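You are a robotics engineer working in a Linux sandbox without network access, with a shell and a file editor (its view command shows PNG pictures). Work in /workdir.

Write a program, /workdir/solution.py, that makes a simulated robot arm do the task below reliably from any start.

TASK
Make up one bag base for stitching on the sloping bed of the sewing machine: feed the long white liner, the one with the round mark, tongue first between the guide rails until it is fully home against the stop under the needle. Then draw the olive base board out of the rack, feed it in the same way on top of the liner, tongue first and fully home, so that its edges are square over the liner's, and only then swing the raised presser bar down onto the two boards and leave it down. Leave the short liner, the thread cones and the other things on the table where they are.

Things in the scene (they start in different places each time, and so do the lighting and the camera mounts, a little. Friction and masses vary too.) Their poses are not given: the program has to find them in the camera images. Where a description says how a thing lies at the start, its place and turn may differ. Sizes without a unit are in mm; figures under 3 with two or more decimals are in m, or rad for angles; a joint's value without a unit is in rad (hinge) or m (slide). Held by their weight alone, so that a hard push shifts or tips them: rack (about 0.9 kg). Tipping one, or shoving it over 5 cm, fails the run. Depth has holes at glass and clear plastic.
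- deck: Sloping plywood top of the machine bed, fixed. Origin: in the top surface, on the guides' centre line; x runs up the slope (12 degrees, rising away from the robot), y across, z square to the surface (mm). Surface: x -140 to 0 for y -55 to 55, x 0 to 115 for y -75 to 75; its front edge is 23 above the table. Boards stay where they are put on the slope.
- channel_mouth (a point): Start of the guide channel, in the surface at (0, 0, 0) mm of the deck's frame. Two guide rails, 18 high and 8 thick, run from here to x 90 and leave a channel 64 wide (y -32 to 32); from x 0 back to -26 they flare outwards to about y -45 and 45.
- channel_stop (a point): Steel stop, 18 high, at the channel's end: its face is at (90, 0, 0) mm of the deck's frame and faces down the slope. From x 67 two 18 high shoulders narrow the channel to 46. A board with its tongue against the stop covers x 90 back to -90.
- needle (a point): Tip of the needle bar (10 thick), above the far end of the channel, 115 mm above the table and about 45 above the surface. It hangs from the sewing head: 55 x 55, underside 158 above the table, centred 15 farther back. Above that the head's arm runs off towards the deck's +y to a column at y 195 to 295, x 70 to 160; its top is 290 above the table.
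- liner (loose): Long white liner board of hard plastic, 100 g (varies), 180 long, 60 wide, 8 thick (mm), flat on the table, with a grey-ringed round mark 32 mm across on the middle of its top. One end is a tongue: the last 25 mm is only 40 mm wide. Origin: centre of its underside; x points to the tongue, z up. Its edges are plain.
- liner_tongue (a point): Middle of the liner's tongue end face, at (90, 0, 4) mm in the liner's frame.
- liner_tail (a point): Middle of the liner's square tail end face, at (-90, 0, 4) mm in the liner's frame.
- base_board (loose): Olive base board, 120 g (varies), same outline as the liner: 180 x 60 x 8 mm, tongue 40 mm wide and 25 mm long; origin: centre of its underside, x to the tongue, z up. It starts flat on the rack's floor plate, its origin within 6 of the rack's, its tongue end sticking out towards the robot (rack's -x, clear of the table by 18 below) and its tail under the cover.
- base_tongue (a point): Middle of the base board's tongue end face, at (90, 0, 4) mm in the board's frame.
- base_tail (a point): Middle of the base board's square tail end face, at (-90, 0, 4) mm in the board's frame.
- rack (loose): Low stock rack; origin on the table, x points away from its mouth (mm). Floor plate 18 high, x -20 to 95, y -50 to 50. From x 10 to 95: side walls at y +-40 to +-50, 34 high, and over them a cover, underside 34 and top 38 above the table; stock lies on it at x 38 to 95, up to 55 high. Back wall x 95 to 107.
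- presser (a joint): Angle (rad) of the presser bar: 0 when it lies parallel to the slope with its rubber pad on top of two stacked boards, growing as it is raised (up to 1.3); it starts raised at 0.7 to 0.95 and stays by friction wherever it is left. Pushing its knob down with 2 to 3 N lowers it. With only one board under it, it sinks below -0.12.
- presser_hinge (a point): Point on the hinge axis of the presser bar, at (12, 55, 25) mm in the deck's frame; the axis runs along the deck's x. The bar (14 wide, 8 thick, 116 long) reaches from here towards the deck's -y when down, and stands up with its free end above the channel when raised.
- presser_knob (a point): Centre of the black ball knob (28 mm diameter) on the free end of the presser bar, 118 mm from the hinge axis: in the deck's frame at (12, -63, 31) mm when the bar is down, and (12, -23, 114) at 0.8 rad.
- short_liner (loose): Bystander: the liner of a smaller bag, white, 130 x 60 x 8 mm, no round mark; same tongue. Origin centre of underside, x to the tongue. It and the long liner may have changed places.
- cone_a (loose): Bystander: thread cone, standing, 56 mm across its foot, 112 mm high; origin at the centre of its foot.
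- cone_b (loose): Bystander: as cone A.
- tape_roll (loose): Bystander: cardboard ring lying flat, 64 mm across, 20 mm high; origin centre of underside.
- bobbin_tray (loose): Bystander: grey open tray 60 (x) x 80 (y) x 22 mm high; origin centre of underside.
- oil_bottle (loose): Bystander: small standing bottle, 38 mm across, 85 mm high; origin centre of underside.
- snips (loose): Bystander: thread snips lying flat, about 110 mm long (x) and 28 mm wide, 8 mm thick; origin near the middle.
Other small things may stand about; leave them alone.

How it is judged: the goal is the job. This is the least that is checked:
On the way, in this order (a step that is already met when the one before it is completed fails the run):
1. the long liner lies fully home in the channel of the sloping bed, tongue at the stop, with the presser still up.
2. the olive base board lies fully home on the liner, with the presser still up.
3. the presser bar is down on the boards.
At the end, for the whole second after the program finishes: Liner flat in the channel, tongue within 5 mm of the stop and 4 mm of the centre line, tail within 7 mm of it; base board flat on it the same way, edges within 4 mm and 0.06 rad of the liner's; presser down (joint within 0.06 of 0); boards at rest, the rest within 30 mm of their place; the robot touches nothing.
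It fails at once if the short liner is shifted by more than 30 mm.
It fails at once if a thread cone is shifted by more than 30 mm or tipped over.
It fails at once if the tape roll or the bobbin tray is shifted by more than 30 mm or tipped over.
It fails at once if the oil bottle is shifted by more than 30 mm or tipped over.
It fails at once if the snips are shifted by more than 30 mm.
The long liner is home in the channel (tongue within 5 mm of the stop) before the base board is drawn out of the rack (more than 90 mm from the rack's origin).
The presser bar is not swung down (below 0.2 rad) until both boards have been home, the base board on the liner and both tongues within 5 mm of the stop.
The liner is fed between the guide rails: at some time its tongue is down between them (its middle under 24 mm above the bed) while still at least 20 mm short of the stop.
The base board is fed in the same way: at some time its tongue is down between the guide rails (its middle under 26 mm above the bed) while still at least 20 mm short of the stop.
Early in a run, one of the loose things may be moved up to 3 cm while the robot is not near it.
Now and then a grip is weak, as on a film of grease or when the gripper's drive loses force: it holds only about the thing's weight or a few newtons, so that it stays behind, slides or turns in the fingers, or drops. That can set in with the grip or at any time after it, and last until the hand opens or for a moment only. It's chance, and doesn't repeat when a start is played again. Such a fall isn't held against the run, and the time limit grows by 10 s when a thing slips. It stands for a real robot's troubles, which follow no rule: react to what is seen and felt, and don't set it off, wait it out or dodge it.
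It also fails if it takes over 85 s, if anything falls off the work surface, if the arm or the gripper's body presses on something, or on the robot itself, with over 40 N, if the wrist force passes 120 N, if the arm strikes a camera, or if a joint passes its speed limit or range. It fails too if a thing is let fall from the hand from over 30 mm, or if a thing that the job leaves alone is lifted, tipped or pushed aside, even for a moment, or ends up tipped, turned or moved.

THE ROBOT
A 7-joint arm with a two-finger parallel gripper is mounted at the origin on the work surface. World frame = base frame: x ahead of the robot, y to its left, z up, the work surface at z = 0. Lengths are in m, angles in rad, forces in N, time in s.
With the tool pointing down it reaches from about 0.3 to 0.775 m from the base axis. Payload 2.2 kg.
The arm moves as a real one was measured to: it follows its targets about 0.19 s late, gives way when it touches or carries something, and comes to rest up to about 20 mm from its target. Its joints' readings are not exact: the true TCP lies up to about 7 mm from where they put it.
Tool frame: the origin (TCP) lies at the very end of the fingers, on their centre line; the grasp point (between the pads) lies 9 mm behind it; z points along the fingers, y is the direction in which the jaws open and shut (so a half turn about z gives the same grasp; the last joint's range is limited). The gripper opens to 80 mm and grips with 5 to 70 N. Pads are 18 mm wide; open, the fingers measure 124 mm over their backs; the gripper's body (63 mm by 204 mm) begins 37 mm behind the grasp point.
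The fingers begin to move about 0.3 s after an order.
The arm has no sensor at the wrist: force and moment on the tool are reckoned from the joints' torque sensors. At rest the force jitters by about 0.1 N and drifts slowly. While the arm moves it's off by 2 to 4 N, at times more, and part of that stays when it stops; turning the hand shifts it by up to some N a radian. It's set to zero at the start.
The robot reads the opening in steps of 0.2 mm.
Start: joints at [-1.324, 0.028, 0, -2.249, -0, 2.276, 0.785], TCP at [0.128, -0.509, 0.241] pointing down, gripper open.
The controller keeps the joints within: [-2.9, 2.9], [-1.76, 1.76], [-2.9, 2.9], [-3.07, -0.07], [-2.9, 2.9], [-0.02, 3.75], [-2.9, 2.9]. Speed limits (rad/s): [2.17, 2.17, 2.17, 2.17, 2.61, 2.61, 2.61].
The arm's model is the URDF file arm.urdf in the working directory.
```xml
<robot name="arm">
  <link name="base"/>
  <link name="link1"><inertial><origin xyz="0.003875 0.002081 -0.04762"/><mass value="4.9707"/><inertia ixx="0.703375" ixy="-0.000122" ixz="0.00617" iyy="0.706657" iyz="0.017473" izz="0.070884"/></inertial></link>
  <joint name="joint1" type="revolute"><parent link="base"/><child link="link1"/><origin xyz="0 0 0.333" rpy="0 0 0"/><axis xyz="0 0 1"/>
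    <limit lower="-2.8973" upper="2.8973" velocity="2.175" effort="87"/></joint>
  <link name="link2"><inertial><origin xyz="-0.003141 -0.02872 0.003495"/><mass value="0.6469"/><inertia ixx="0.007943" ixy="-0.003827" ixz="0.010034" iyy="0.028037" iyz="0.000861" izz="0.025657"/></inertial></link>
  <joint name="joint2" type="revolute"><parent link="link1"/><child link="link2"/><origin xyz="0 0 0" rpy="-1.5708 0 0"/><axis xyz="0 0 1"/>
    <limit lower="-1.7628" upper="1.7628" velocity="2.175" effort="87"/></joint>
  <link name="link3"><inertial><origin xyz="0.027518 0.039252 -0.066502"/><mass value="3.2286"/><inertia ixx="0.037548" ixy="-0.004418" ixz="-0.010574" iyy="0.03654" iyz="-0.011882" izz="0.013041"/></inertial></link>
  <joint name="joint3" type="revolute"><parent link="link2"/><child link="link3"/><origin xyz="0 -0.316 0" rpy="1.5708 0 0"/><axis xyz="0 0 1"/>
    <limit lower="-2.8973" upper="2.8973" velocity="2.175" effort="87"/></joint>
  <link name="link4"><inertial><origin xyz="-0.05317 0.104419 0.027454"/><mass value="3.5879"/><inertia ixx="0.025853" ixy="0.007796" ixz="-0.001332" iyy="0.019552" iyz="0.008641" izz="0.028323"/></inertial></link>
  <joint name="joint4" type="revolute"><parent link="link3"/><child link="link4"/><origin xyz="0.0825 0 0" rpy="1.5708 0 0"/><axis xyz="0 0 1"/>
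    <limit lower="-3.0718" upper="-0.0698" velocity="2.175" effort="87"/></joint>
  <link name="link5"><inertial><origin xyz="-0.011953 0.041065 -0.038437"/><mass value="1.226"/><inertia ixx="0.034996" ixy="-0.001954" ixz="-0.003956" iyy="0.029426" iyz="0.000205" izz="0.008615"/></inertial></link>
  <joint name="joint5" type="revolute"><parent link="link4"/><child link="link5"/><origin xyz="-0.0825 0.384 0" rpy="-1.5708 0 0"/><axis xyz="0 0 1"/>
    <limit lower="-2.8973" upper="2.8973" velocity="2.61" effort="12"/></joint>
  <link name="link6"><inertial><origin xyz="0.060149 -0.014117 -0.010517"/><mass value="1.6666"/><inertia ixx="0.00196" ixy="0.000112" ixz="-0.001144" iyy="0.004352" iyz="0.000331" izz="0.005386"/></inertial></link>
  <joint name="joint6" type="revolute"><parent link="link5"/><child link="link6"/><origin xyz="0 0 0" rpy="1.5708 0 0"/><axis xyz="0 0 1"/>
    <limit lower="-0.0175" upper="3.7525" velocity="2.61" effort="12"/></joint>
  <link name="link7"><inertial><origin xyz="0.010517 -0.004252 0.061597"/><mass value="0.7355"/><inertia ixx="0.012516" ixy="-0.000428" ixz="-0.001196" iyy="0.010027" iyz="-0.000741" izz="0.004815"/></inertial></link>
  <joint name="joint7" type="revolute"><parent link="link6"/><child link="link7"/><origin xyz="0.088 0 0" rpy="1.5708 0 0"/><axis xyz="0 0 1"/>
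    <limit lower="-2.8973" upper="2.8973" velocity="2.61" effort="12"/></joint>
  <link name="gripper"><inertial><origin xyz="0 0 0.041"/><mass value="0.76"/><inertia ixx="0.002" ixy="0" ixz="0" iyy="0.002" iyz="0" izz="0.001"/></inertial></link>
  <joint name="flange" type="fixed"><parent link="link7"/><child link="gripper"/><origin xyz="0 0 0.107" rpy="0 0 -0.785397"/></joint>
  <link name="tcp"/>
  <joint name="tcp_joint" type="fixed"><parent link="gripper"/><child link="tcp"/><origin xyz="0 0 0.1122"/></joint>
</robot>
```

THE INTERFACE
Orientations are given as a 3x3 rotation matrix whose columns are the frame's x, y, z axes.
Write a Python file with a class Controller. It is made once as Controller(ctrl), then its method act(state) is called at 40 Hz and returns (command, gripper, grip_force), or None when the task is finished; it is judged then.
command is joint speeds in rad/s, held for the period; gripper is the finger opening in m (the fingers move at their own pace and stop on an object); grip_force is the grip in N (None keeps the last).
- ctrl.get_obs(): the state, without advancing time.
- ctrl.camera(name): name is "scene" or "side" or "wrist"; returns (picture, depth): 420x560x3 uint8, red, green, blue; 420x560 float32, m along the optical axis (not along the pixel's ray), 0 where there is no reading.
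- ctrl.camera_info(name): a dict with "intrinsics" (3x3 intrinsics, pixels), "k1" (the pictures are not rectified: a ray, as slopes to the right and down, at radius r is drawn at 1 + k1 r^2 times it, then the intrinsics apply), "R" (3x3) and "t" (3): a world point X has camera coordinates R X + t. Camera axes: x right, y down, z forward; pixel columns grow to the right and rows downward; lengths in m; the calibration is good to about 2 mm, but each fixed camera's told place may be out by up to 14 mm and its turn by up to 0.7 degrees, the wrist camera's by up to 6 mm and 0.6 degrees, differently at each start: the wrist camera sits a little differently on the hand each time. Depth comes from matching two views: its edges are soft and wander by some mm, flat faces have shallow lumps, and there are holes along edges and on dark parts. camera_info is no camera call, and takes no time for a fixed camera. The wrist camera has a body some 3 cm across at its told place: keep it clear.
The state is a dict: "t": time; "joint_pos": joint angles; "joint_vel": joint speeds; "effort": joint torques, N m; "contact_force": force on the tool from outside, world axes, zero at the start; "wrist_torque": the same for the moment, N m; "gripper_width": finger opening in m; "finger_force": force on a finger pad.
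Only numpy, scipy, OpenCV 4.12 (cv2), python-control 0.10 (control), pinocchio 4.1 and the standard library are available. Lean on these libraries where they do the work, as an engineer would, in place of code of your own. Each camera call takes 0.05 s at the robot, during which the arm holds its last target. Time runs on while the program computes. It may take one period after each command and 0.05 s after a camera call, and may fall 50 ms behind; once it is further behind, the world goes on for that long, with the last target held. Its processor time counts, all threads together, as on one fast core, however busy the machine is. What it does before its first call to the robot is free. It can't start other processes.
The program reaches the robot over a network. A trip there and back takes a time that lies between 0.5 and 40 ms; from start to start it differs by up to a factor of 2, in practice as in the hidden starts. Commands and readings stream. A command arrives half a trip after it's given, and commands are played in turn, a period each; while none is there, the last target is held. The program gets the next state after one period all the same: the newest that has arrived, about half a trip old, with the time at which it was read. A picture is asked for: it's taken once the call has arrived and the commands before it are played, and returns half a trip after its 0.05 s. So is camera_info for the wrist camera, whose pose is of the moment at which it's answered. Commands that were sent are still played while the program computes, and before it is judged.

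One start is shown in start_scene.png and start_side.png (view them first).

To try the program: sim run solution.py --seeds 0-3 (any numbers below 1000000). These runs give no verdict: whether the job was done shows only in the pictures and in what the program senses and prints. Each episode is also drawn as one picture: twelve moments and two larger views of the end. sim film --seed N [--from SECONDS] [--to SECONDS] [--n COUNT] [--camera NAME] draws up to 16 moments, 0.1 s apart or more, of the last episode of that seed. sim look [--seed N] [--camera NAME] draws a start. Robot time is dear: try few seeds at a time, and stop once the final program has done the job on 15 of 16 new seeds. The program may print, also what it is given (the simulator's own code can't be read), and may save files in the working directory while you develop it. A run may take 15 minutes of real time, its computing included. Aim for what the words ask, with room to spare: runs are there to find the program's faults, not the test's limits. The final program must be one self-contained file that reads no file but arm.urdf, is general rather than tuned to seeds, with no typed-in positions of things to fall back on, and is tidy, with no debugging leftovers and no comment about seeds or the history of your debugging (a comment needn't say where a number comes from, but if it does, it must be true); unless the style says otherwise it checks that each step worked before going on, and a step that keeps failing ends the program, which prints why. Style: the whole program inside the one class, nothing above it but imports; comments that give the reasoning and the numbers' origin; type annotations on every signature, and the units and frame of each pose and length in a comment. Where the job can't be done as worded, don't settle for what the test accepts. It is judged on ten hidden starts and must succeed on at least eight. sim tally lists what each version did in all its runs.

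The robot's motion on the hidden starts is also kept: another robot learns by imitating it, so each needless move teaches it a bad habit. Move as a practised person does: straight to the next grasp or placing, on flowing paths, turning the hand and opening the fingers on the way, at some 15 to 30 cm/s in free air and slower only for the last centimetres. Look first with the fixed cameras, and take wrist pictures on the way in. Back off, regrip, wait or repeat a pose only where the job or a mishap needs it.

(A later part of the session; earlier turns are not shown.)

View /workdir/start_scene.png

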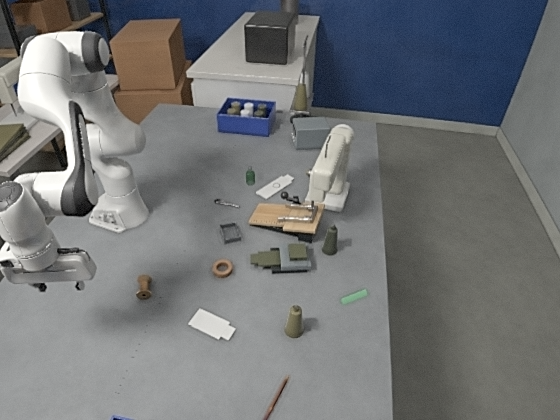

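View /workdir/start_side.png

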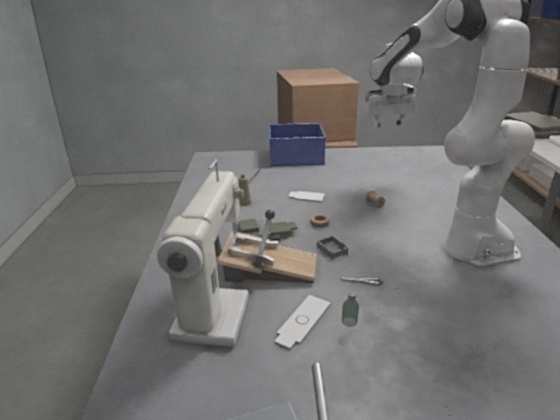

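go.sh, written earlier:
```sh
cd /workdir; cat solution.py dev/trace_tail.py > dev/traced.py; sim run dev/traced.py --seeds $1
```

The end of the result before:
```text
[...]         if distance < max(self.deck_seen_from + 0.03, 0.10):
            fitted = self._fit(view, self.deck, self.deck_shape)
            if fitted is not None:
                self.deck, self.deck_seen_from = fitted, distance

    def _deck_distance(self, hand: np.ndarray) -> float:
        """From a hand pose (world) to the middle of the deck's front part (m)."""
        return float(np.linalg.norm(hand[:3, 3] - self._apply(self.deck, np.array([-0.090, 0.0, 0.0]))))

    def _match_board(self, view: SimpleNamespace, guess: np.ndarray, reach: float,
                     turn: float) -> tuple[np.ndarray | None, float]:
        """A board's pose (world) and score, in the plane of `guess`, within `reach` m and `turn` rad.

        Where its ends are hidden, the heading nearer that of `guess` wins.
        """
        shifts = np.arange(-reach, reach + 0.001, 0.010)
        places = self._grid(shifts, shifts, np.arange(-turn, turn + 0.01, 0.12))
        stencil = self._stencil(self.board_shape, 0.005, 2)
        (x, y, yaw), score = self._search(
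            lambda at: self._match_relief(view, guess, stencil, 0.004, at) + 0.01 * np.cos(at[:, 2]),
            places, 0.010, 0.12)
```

```bash
cd /workdir && wc -l solution.py && sed -n 1,420p solution.py
```

```bash
cd /workdir && sed -n 420,800p solution.py
```

```bash
cd /workdir && sed -n 800,1250p solution.py; cat dev/trace_tail.py; cat dev/go.sh
```

```text
1165 solution.py
from collections import deque
from collections.abc import Callable, Generator
from types import SimpleNamespace
from typing import Any

import cv2
import numpy as np
import pinocchio as pin
from scipy.spatial.transform import Rotation


class Controller:
    """Feeds the liner and the base board into the sewing machine and lowers the presser.

    Lengths are in m, angles in rad, forces in N. A pose is a 4x4 matrix, in the world (base) frame
    unless its comment names another. The deck, board and rack frames are those of the task sheet.
    The hand frame is the tool frame turned half round its x: origin at the fingertips, z up the
    fingers, x towards the wrist camera.

    The job is a generator that yields one joint-speed command per period. A lead point runs along
    straight legs and a moving average of it is the reference, so that corners are rounded, and a
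    goal that a wrist picture corrects on the way bends the path without a stop.
    """

    Steps = Generator[np.ndarray, None, None]  # yields joint speeds, rad/s

    class Failure(Exception):
        """The job cannot go on."""

    class Mishap(Exception):
        """A step went wrong in a way that another try can mend."""

    DT = 0.025  # s, control period

    # Boards, from the task sheet (m, board frame). Outlines run anticlockwise.
    HALF_LENGTH = 0.090
    WIDTH = 0.060
    THICKNESS = 0.008
    BOARD_OUTLINE = ((-0.090, -0.030), (0.065, -0.030), (0.065, -0.020), (0.090, -0.020),
                     (0.090, 0.020), (0.065, 0.020), (0.065, 0.030), (-0.090, 0.030))
    # Deck and presser, from the task sheet (m, deck frame).
    SLOPE = np.radians(12.0)
    DECK_HEIGHT = 0.023 + 0.140 * np.sin(SLOPE)  # of the deck's origin above the table
    DECK_OUTLINE = ((-0.140, -0.055), (0.0, -0.055), (0.0, -0.075), (0.115, -0.075),
                    (0.115, 0.075), (0.0, 0.075), (0.0, 0.055), (-0.140, 0.055))
    HINGE = np.array([0.012, 0.055, 0.025])
    KNOB_ARM = 0.118
    KNOB_RADIUS = 0.014
    KNOB_LEAD = np.arcsin(0.006 / 0.118)  # rad: with the bar down the knob is 6 mm above the hinge
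    # Rack, from the task sheet (m, rack frame).
    RACK_FLOOR = 0.018
    COVER_TOP = 0.038
    COVER_OUTLINE = ((0.010, -0.050), (0.107, -0.050), (0.107, 0.050), (0.010, 0.050))

    # The hand may go this far up the deck (m, deck x): the knob reaches back to x = -2 mm, and the
    # wrist, taken as 44 mm in radius, should pass it with some 10 mm to spare.
    HAND_LIMIT = -0.056
    TIP_GAP = 0.0013  # m, fingertips above the underside of the board they grip
    HOVER = 0.0015  # m, a board's underside above what it is fed over
    DIP = 0.16  # rad, nose down against the deck as a board enters
    OPEN = 0.080  # m
    SQUEEZE = 65.0  # N: a board held off its middle is kept level by pad friction alone
    FAST, MEDIUM, SLOW = 0.30, 0.15, 0.06  # m/s: free air, near things, last centimetres
    TURN_RADIUS = 0.17  # m: a turn of 1 rad takes as long as a move of this length
    WATCH_PERIOD = 0.35  # s between wrist pictures on the move
    DECK_SIGHT = 0.25  # m: the wrist camera is used on the deck from within this distance
    TRIES = 7  # grips on one board, the usual ones included

    # The arm's drive, fitted to logged moves: joint springs and dampers, more of both at the
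    # flange, and dry friction.
    JOINT_SPRING = np.array([38.0, 28.5, 47.5, 24.0, 33.0, 24.0, 9.5])  # N m/rad
    JOINT_DAMPER = np.array([4.2, 6.3, 5.3, 5.3, 3.2, 2.1, 1.1])  # N m s/rad
    FLANGE_SPRING = np.repeat([330.0, 12.3], 3)  # N/m, N m/rad
    FLANGE_DAMPER = np.repeat([28.5, 1.54], 3)  # N s/m, N m s/rad
    ROTOR = np.repeat([0.1, 0.03], [4, 3])  # kg m^2
    FRICTION = np.array([0.87, 0.97, 0.64, 0.81, 0.70, 0.70, 0.39])  # N m
    DELAY = 0.12  # s, from a command to the reading that shows it
    # Feedback on the joint errors, tuned on that fit: proportional, integral (1/s), derivative (s).
    KP, KI, KD = 0.5, 2.5, 0.05
    FORCE_LIMIT = 25.0  # N: well over what the job needs, well under the 40 N that the arm may press

    # Height map of the table within reach (m, world).
    CELL = 0.005
    MAP_CORNER = np.array([0.10, -0.70])
    MAP_SHAPE = (170, 280)

    def __init__(self, ctrl: Any) -> None:
        self.ctrl = ctrl
        cv2.setNumThreads(1)
        self.model = pin.buildModelFromUrdf("arm.urdf")
        self.data = self.model.createData()
        self.tcp_id = self.model.getFrameId("tcp")
        self.flange_id = self.model.getFrameId("gripper")
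        self.board_shape = self._plate(self.BOARD_OUTLINE, self.THICKNESS)
        self.cover_shape = self._plate(self.COVER_OUTLINE, self.COVER_TOP)
        self.deck_shape = self._plate(self.DECK_OUTLINE, 0.0)
        x, y, _ = self.deck_shape.face.T  # leave out the part that the boards will hide
        self.deck_shape.face = self.deck_shape.face[(x < -0.100) | (np.abs(y) > 0.034)]
        self.hand_points = self._hand_points()
        self.kernel = np.hanning(25)[1:-1] / np.hanning(25).sum()  # 0.6 s of smoothing
        self.rays: dict[str, np.ndarray] = {}  # each pixel's ray at depth 1, camera frame
        self.fixed_poses: dict[str, np.ndarray] = {}  # the fixed cameras' corrected poses, world
        self.readings: deque = deque(maxlen=40)  # (time in s, joint angles in rad)
        self.heights = np.zeros(self.MAP_SHAPE, np.float32)  # m above the table
        self.opening = self.OPEN  # m, as ordered
        self.held: SimpleNamespace | None = None  # the board in the hand
        self.grip = np.eye(4)  # the hand's pose on the board that is being handled, board frame
        self.watch: Callable[[SimpleNamespace], None] | None = None  # takes wrist pictures on the move
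        self.last_picture = 0.0  # s
        self.deck_seen_from = self.DECK_SIGHT  # m, for the present estimate of the deck
        self.goal_overturn = 0.0  # rad, at the end of the present move
        self.trim = np.zeros(7)  # rad, integral term of the drive's target
        self.job = self._job()

    def act(self, state: dict) -> tuple[np.ndarray, float, float] | None:
        self._read(state)
        try:
            return next(self.job), self.opening, self.SQUEEZE
        except StopIteration:
            print(f"Done after {state['t']:.1f} s: both boards are home and the presser is down.")
        except self.Failure as reason:
            print(f"Stopped after {state['t']:.1f} s: {reason}.")
        return None

    # ------------------------------------------------------------------ geometry

    @staticmethod
    def _pose(x: float = 0.0, y: float = 0.0, z: float = 0.0,
              yaw: float = 0.0, pitch: float = 0.0, roll: float = 0.0) -> np.ndarray:
        """Pose from a shift (m) and turns (rad) about z, then the new y, then the new x."""
        pose = np.eye(4)
        pose[:3, :3] = pin.rpy.rpyToMatrix(float(roll), float(pitch), float(yaw))
        pose[:3, 3] = x, y, z
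        return pose

    @staticmethod
    def _coords(pose: np.ndarray) -> np.ndarray:
        """The six numbers that _pose takes, for a pose in any frame."""
        return np.r_[pose[:3, 3], pin.rpy.matrixToRpy(pose[:3, :3].copy())[::-1]]

    @staticmethod
    def _wrap(angle: float) -> float:
        """The same angle between -pi and pi rad."""
        return (angle + np.pi) % (2 * np.pi) - np.pi

    def _hand_coords(self, hand: np.ndarray) -> np.ndarray:
        """Coordinates of a hand pose (world), with the yaw on the side that the last joint reaches."""
        coords = self._coords(hand)
        middle = np.arctan2(coords[1], coords[0]) + np.pi / 4  # yaw with the last joint at zero
        coords[3] = middle + self._wrap(coords[3] - middle)
        return coords

    @staticmethod
    def _apply(pose: np.ndarray, points: np.ndarray) -> np.ndarray:
        """Points (m) of the pose's own frame, in the frame that the pose is given in."""
        return points @ pose[:3, :3].T + pose[:3, 3]

    @staticmethod
    def _grid(*axes: Any) -> np.ndarray:
        """All combinations of the axes' values, one to a row."""
        return np.stack(np.meshgrid(*axes, indexing="ij"), axis=-1).reshape(-1, len(axes))

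    def _plate(self, outline: tuple, top: float) -> SimpleNamespace:
        """Sample points (m, the thing's frame) on a flat top at height `top`, and along its rim."""
        corners = np.array(outline)
        rim, normals = [], []
        for start, end in zip(corners, np.roll(corners, -1, axis=0)):
            length = np.linalg.norm(end - start)
            along = (end - start) / length
            # Depth rounds corners off, so keep 4 mm away from them.
            for distance in np.linspace(0.004, length - 0.004, int(length / 0.004) - 1):
                rim.append([*(start + distance * along), top])
                normals.append([along[1], -along[0], 0.0])
        low, high = corners.min(axis=0), corners.max(axis=0)
        face = self._grid(*(np.arange(a + 0.005, b, 0.005) for a, b in zip(low, high)), [top])
        contour = corners.astype(np.float32)
        inner = [cv2.pointPolygonTest(contour, (x, y), True) > 0.004 for x, y, _ in face]
        return SimpleNamespace(rim=np.array(rim), normals=np.array(normals), face=face[inner])

    def _hand_points(self) -> np.ndarray:
        """Points (m, hand frame) on the undersides of open fingers, body, camera and wrist."""
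        around = np.linspace(0, 2 * np.pi, 14, endpoint=False)
        return np.vstack([
            self._grid([-0.009, 0.009], [-0.050, 0.050], [0.0]),
            self._grid([0.0], [-0.062, 0.062], [0.030]),
            self._grid([-0.030, 0.0, 0.030], np.linspace(-0.100, 0.100, 11), [0.046]),
            self._grid([0.050, 0.080], [-0.018, 0.0, 0.018], [0.072]),
            np.c_[0.046 * np.cos(around), 0.046 * np.sin(around), np.full(14, 0.112)]])

    def _knob(self, angle: float) -> np.ndarray:
        """Centre of the presser's knob (m, deck frame) at a joint angle (rad)."""
        angle += self.KNOB_LEAD
        return self.HINGE + self.KNOB_ARM * np.array([0.0, -np.cos(angle), np.sin(angle)])

    # ------------------------------------------------------------------ arm

    def _read(self, state: dict) -> None:
        """Keeps a state; `hand` is the hand's pose (world) as the joints tell it."""
        self.state = state
        self.readings.append((state["t"], state["joint_pos"]))
        self.hand = self._forward(state["joint_pos"])

    def _forward(self, joints: np.ndarray) -> np.ndarray:
        """Hand pose (world) at the given joint angles (rad)."""
        pin.framesForwardKinematics(self.model, self.data, joints)
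        return self.data.oMf[self.tcp_id].homogeneous * [1.0, -1.0, -1.0, 1.0]

    @staticmethod
    def _joints_at(history: deque, time: float) -> np.ndarray:
        """Joint angles (rad) at a time (s), interpolated from (time, angles) pairs."""
        times, joints = zip(*history)
        return np.array([np.interp(time, times, column) for column in np.transpose(joints)])

    @staticmethod
    def _overturn(coords: np.ndarray) -> np.ndarray:
        """How far (rad) hand coordinates would take the last joint past 2.6 rad, the elbow upright."""
        last_joint = np.arctan2(coords[..., 1], coords[..., 0]) + np.pi / 4 - coords[..., 3]
        return last_joint - np.clip(last_joint, -2.6, 2.6)

    def _inverse(self, hand: np.ndarray, joints: np.ndarray, overturn: float, effort: float) -> np.ndarray:
        """Joint angles (rad) for a hand pose (world) near that of `joints`.

        The last joint covers only 5.8 rad of headings. By the arm's model, swinging the elbow gains
        it about 0.7 rad a radian, so the spare freedom takes up `overturn` (rad), moving no joint by
        more than `effort` rad. With the upper arm upright the swing gains nothing and is left out.
        """
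        elbow = -overturn / 0.7 * np.clip((joints[1] + 0.1) / 0.25, 0.0, 1.0)
        joints = joints.copy()
        for first in (True, False):
            now = self._forward(joints)
            error = np.r_[hand[:3, 3] - now[:3, 3], pin.log3(hand[:3, :3] @ now[:3, :3].T)]
            jacobian = pin.computeFrameJacobian(self.model, self.data, joints, self.tcp_id,
                                                pin.LOCAL_WORLD_ALIGNED)
            inverse = jacobian.T @ np.linalg.inv(jacobian @ jacobian.T + 1e-6 * np.eye(6))
            joints += inverse @ error
            if first:
                wish = np.zeros(7)
                wish[2] = 8.0 * (elbow - joints[2])
                wish[4] = 4.0 * (-1.3 * elbow - joints[4])  # joint 5 turns against the swing
                wish[6] = 100.0 * (np.clip(joints[6], -2.62, 2.62) - joints[6])
                swing = wish - inverse @ (jacobian @ wish)
                joints += effort * swing / max(np.abs(swing).max(), 1.0)
        return joints

    def _halt(self, yaw: float) -> None:
        """Drops what is left of the path and makes the pose that the arm is reaching the reference.

        `lead`, `reference` and `trail` hold hand coordinates (world); their yaw stays near `yaw` rad.
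        """
        self.joints_ref = self.state["joint_pos"] + self.DELAY * self.state["joint_vel"]
        self.speeds_ref = np.zeros(7)
        self.lead = self._coords(self._forward(self.joints_ref))
        self.lead[3] = yaw + self._wrap(self.lead[3] - yaw)
        self.reference = self.lead.copy()
        self.trail = deque([self.lead.copy()] * len(self.kernel), maxlen=len(self.kernel))
        self.clock = self.state["t"] - self.DT  # s, the time that the reference belongs to
        self.plan: deque = deque([(self.clock, np.r_[self.joints_ref, self.speeds_ref])], maxlen=20)
        self.calm_force, self.touch = self.state["contact_force"].copy(), np.zeros(3)  # N, world

    def _advance(self) -> np.ndarray:
        """Moves the reference on by a period; returns its joint accelerations (rad/s^2)."""
        self.trail.append(self.lead.copy())
        previous, self.reference = self.reference, self.kernel @ np.array(self.trail)
        # The elbow moves only while the hand does, so that it never disturbs a hand at rest.
        effort = 2.5 * self._distance(self.reference - previous)
        overturn = max(self.goal_overturn, self._overturn(self.reference), key=abs)
        joints = self._inverse(self._pose(*self.reference), self.joints_ref, overturn, effort)
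        speeds = (joints - self.joints_ref) / self.DT
        accelerations = (speeds - self.speeds_ref) / self.DT
        self.joints_ref, self.speeds_ref = joints, speeds
        return accelerations

    def _drive_target(self, accelerations: np.ndarray) -> np.ndarray:
        """The target (rad) that stretches the drive's springs enough to keep the arm on the reference."""
        due = self._joints_at(self.plan, self.state["t"] - self.DELAY)
        error, speed_error = due[:7] - self.state["joint_pos"], due[7:] - self.state["joint_vel"]
        jacobian = pin.computeFrameJacobian(self.model, self.data, self.joints_ref, self.flange_id,
                                            pin.LOCAL_WORLD_ALIGNED)
        spring = np.diag(self.JOINT_SPRING) + jacobian.T * self.FLANGE_SPRING @ jacobian
        damper = np.diag(self.JOINT_DAMPER) + jacobian.T * self.FLANGE_DAMPER @ jacobian
        inertia = pin.crba(self.model, self.data, self.joints_ref) + np.diag(self.ROTOR)
        # Friction is met in the direction that a joint ought to go, and a little short, or it hunts.
        friction = 0.92 * self.FRICTION * np.tanh((self.speeds_ref + 8.0 * error) / 0.012)
        stretch = np.linalg.solve(spring, damper @ self.speeds_ref + inertia @ accelerations + friction)
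        # The integral is bounded, which bounds the force when the hand is held up.
        self.trim = np.clip(self.trim + self.KI * self.DT * np.clip(error, -0.01, 0.01), -0.035, 0.035)
        return self.joints_ref + stretch + self.KP * error + self.KD * speed_error + self.trim

    def _tick(self, before_picture: bool = False) -> Steps:
        """One period: steers the arm along the reference, feels for trouble and keeps watch.

        The target is held during a camera call. So that the arm does not falter, the target is sent
        ahead by half the call's time before it, and the missed periods are made up after it.
        """
        now = self.state["t"]
        accelerations = self._advance()
        self.clock = max(self.clock + self.DT, now - 4 * self.DT)
        missed = self.clock < now - self.DT / 2
        self.clock = self.clock if missed else now
        self.plan.append((self.clock, np.r_[self.joints_ref, self.speeds_ref]))
        if missed:
            return
        watching = (self.watch is not None and now - self.last_picture >= self.WATCH_PERIOD
                    and (self.held is not None or self._deck_distance(self.hand) < self.DECK_SIGHT))
        target = self._drive_target(accelerations) + 0.04 * self.speeds_ref * (before_picture or watching)
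        target = np.clip(target, self.model.lowerPositionLimit + 0.03, self.model.upperPositionLimit - 0.03)
        limit = 0.88 * self.model.velocityLimit
        command = np.clip((target - self.sent) / self.DT, -limit, limit)
        self.sent += command * self.DT
        yield command
        self._feel()
        if watching:
            self.watch(self._picture("wrist"))

    def _feel(self) -> None:
        """Raises a Mishap if the board has left the fingers or the hand has run into something."""
        if self.held and not self._gripping():
            raise self.Mishap(f"the {self.held.name} slid out of the fingers")
        # The force reading wanders by several N; a touch is a departure from its recent mean.
        self.calm_force += 0.02 * (self.state["contact_force"] - self.calm_force)
        self.touch += 0.5 * (self.state["contact_force"] - self.calm_force - self.touch)
        if np.linalg.norm(self.touch) > self.FORCE_LIMIT:
            self.trim[:] = 0.0
            raise self.Mishap("the hand ran into something")

    def _distance(self, step: np.ndarray) -> float:
        """Length (m) of a step in hand coordinates, its turn included."""
        return float(np.hypot(np.linalg.norm(step[:3]), self.TURN_RADIUS * np.linalg.norm(step[3:])))

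    def _go(self, *legs: tuple[Callable[[], np.ndarray], float]) -> Steps:
        """Runs the lead point along legs of (goal, speed in m/s); the arm is some 0.4 s behind it.

        A goal is a function that gives a hand pose (world) from the newest estimates.
        """
        time_left = self.DT
        for goal, speed in legs:
            while True:
                step = self._coords(goal()) - self.lead
                step[3] = self._wrap(step[3])
                needed = self._distance(step) / speed
                if needed <= time_left:
                    self.lead += step
                    time_left -= needed
                    break
                self.lead += step * time_left / needed
                time_left = self.DT
                yield from self._tick()
        yield from self._tick()

    def _wait(self, timeout: float, done: Callable[[], bool] | None = None) -> Steps:
        """Keeps tracking for `timeout` s, or until done() if that is sooner."""
        end = self.state["t"] + timeout
        while self.state["t"] < end and not (done and done()):
            yield from self._tick()

    def _arrive(self, distance: float) -> Steps:
        """Lets the hand come within `distance` m of the lead point, unless something holds it up."""
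        yield from self._wait(1.2, lambda: np.linalg.norm(self.hand[:3, 3] - self.lead[:3]) < distance)

    # ------------------------------------------------------------------ cameras

    @staticmethod
    def _camera_pose(info: dict) -> np.ndarray:
        """A camera's pose (world) as told."""
        return pin.SE3(info["R"], info["t"]).inverse().homogeneous

    def _view(self, name: str, colour: np.ndarray, depth: np.ndarray, info: dict) -> SimpleNamespace:
        """A picture with its lens; `pose` is the camera's pose (world) as told."""
        if name not in self.rays:
            pixels = self._grid(np.arange(depth.shape[0]), np.arange(depth.shape[1]))[:, None, ::-1]
            slopes = cv2.undistortPoints(pixels.astype(np.float32), info["intrinsics"],
                                         np.array([info["k1"], 0.0, 0.0, 0.0]))
            self.rays[name] = np.dstack([slopes.reshape(*depth.shape, 2), np.ones_like(depth)])
        depth = cv2.medianBlur(depth, 3)  # fills the single-pixel holes
        depth[depth <= 0] = np.nan
        return SimpleNamespace(colour=colour, depth=depth, rays=self.rays[name],
                               pose=self._camera_pose(info), intrinsics=info["intrinsics"], k1=info["k1"])

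    def _picture(self, name: str) -> SimpleNamespace:
        """Takes a picture; `hand` is the hand's pose (world) at that moment."""
        view = self._view(name, *self.ctrl.camera(name), self.lenses[name])
        self._read(self.ctrl.get_obs())
        self.last_picture = self.state["t"]
        # A picture is exposed 0.05 s before the call returns.
        view.hand = self._forward(self._joints_at(self.readings, self.state["t"] - 0.05))
        if name == "wrist":
            view.pose, self.wrist_view = view.hand @ self.mount, view
        else:  # one array for all of a fixed camera's pictures, so that its corrections stay
            view.pose = self.fixed_poses.setdefault(name, view.pose)
        return view

    def _cloud(self, view: SimpleNamespace, stride: int = 1) -> np.ndarray:
        """The point (m, world) seen in each pixel, NaN where there is no reading."""
        return self._apply(view.pose, view.rays[::stride, ::stride] * view.depth[::stride, ::stride, None])

    @staticmethod
    def _smooth(depth: np.ndarray, jump: float, size: int) -> np.ndarray:
        """Pixels with a reading and no step of over `jump` m among the size x size around them."""
        spread = cv2.morphologyEx(np.nan_to_num(depth), cv2.MORPH_GRADIENT, np.ones((size, size)))
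        return np.isfinite(depth) & (spread < jump)

    def _sample(self, view: SimpleNamespace, image: np.ndarray, frame: np.ndarray,
                points: np.ndarray) -> tuple[np.ndarray, np.ndarray]:
        """Values of `image` where points (m, in `frame`) are drawn, and the points' depths (m)."""
        seen = self._apply((np.linalg.inv(view.pose) @ frame).astype(np.float32),
                           points.reshape(-1, 3).astype(np.float32))
        depth = np.maximum(seen[:, 2], 0.01)
        x, y = seen[:, 0] / depth, seen[:, 1] / depth
        radius2 = np.minimum(x * x + y * y, 2.0)  # farther out the lens formula would fold back
        scale = (1 + view.k1 * radius2) * view.intrinsics[0, 0]
        maps = [(slope * scale + centre).astype(np.float32).reshape(-1, points.shape[-2])
                for slope, centre in zip((x, y), view.intrinsics[:2, 2])]
        values = cv2.remap(image, *maps, cv2.INTER_LINEAR, borderValue=np.nan)
        return values.reshape(points.shape[:-1]), depth.reshape(points.shape[:-1])

    def _relief(self, view: SimpleNamespace, frame: np.ndarray, points: np.ndarray) -> np.ndarray:
        """How far (m, along z of `frame`) the seen surface is above points (m, in `frame`)."""
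        measured, depth = self._sample(view, view.depth, frame, points)
        camera_height = (np.linalg.inv(frame) @ view.pose)[2, 3]
        return (camera_height - points[..., 2]) * (1 - measured / depth)
```

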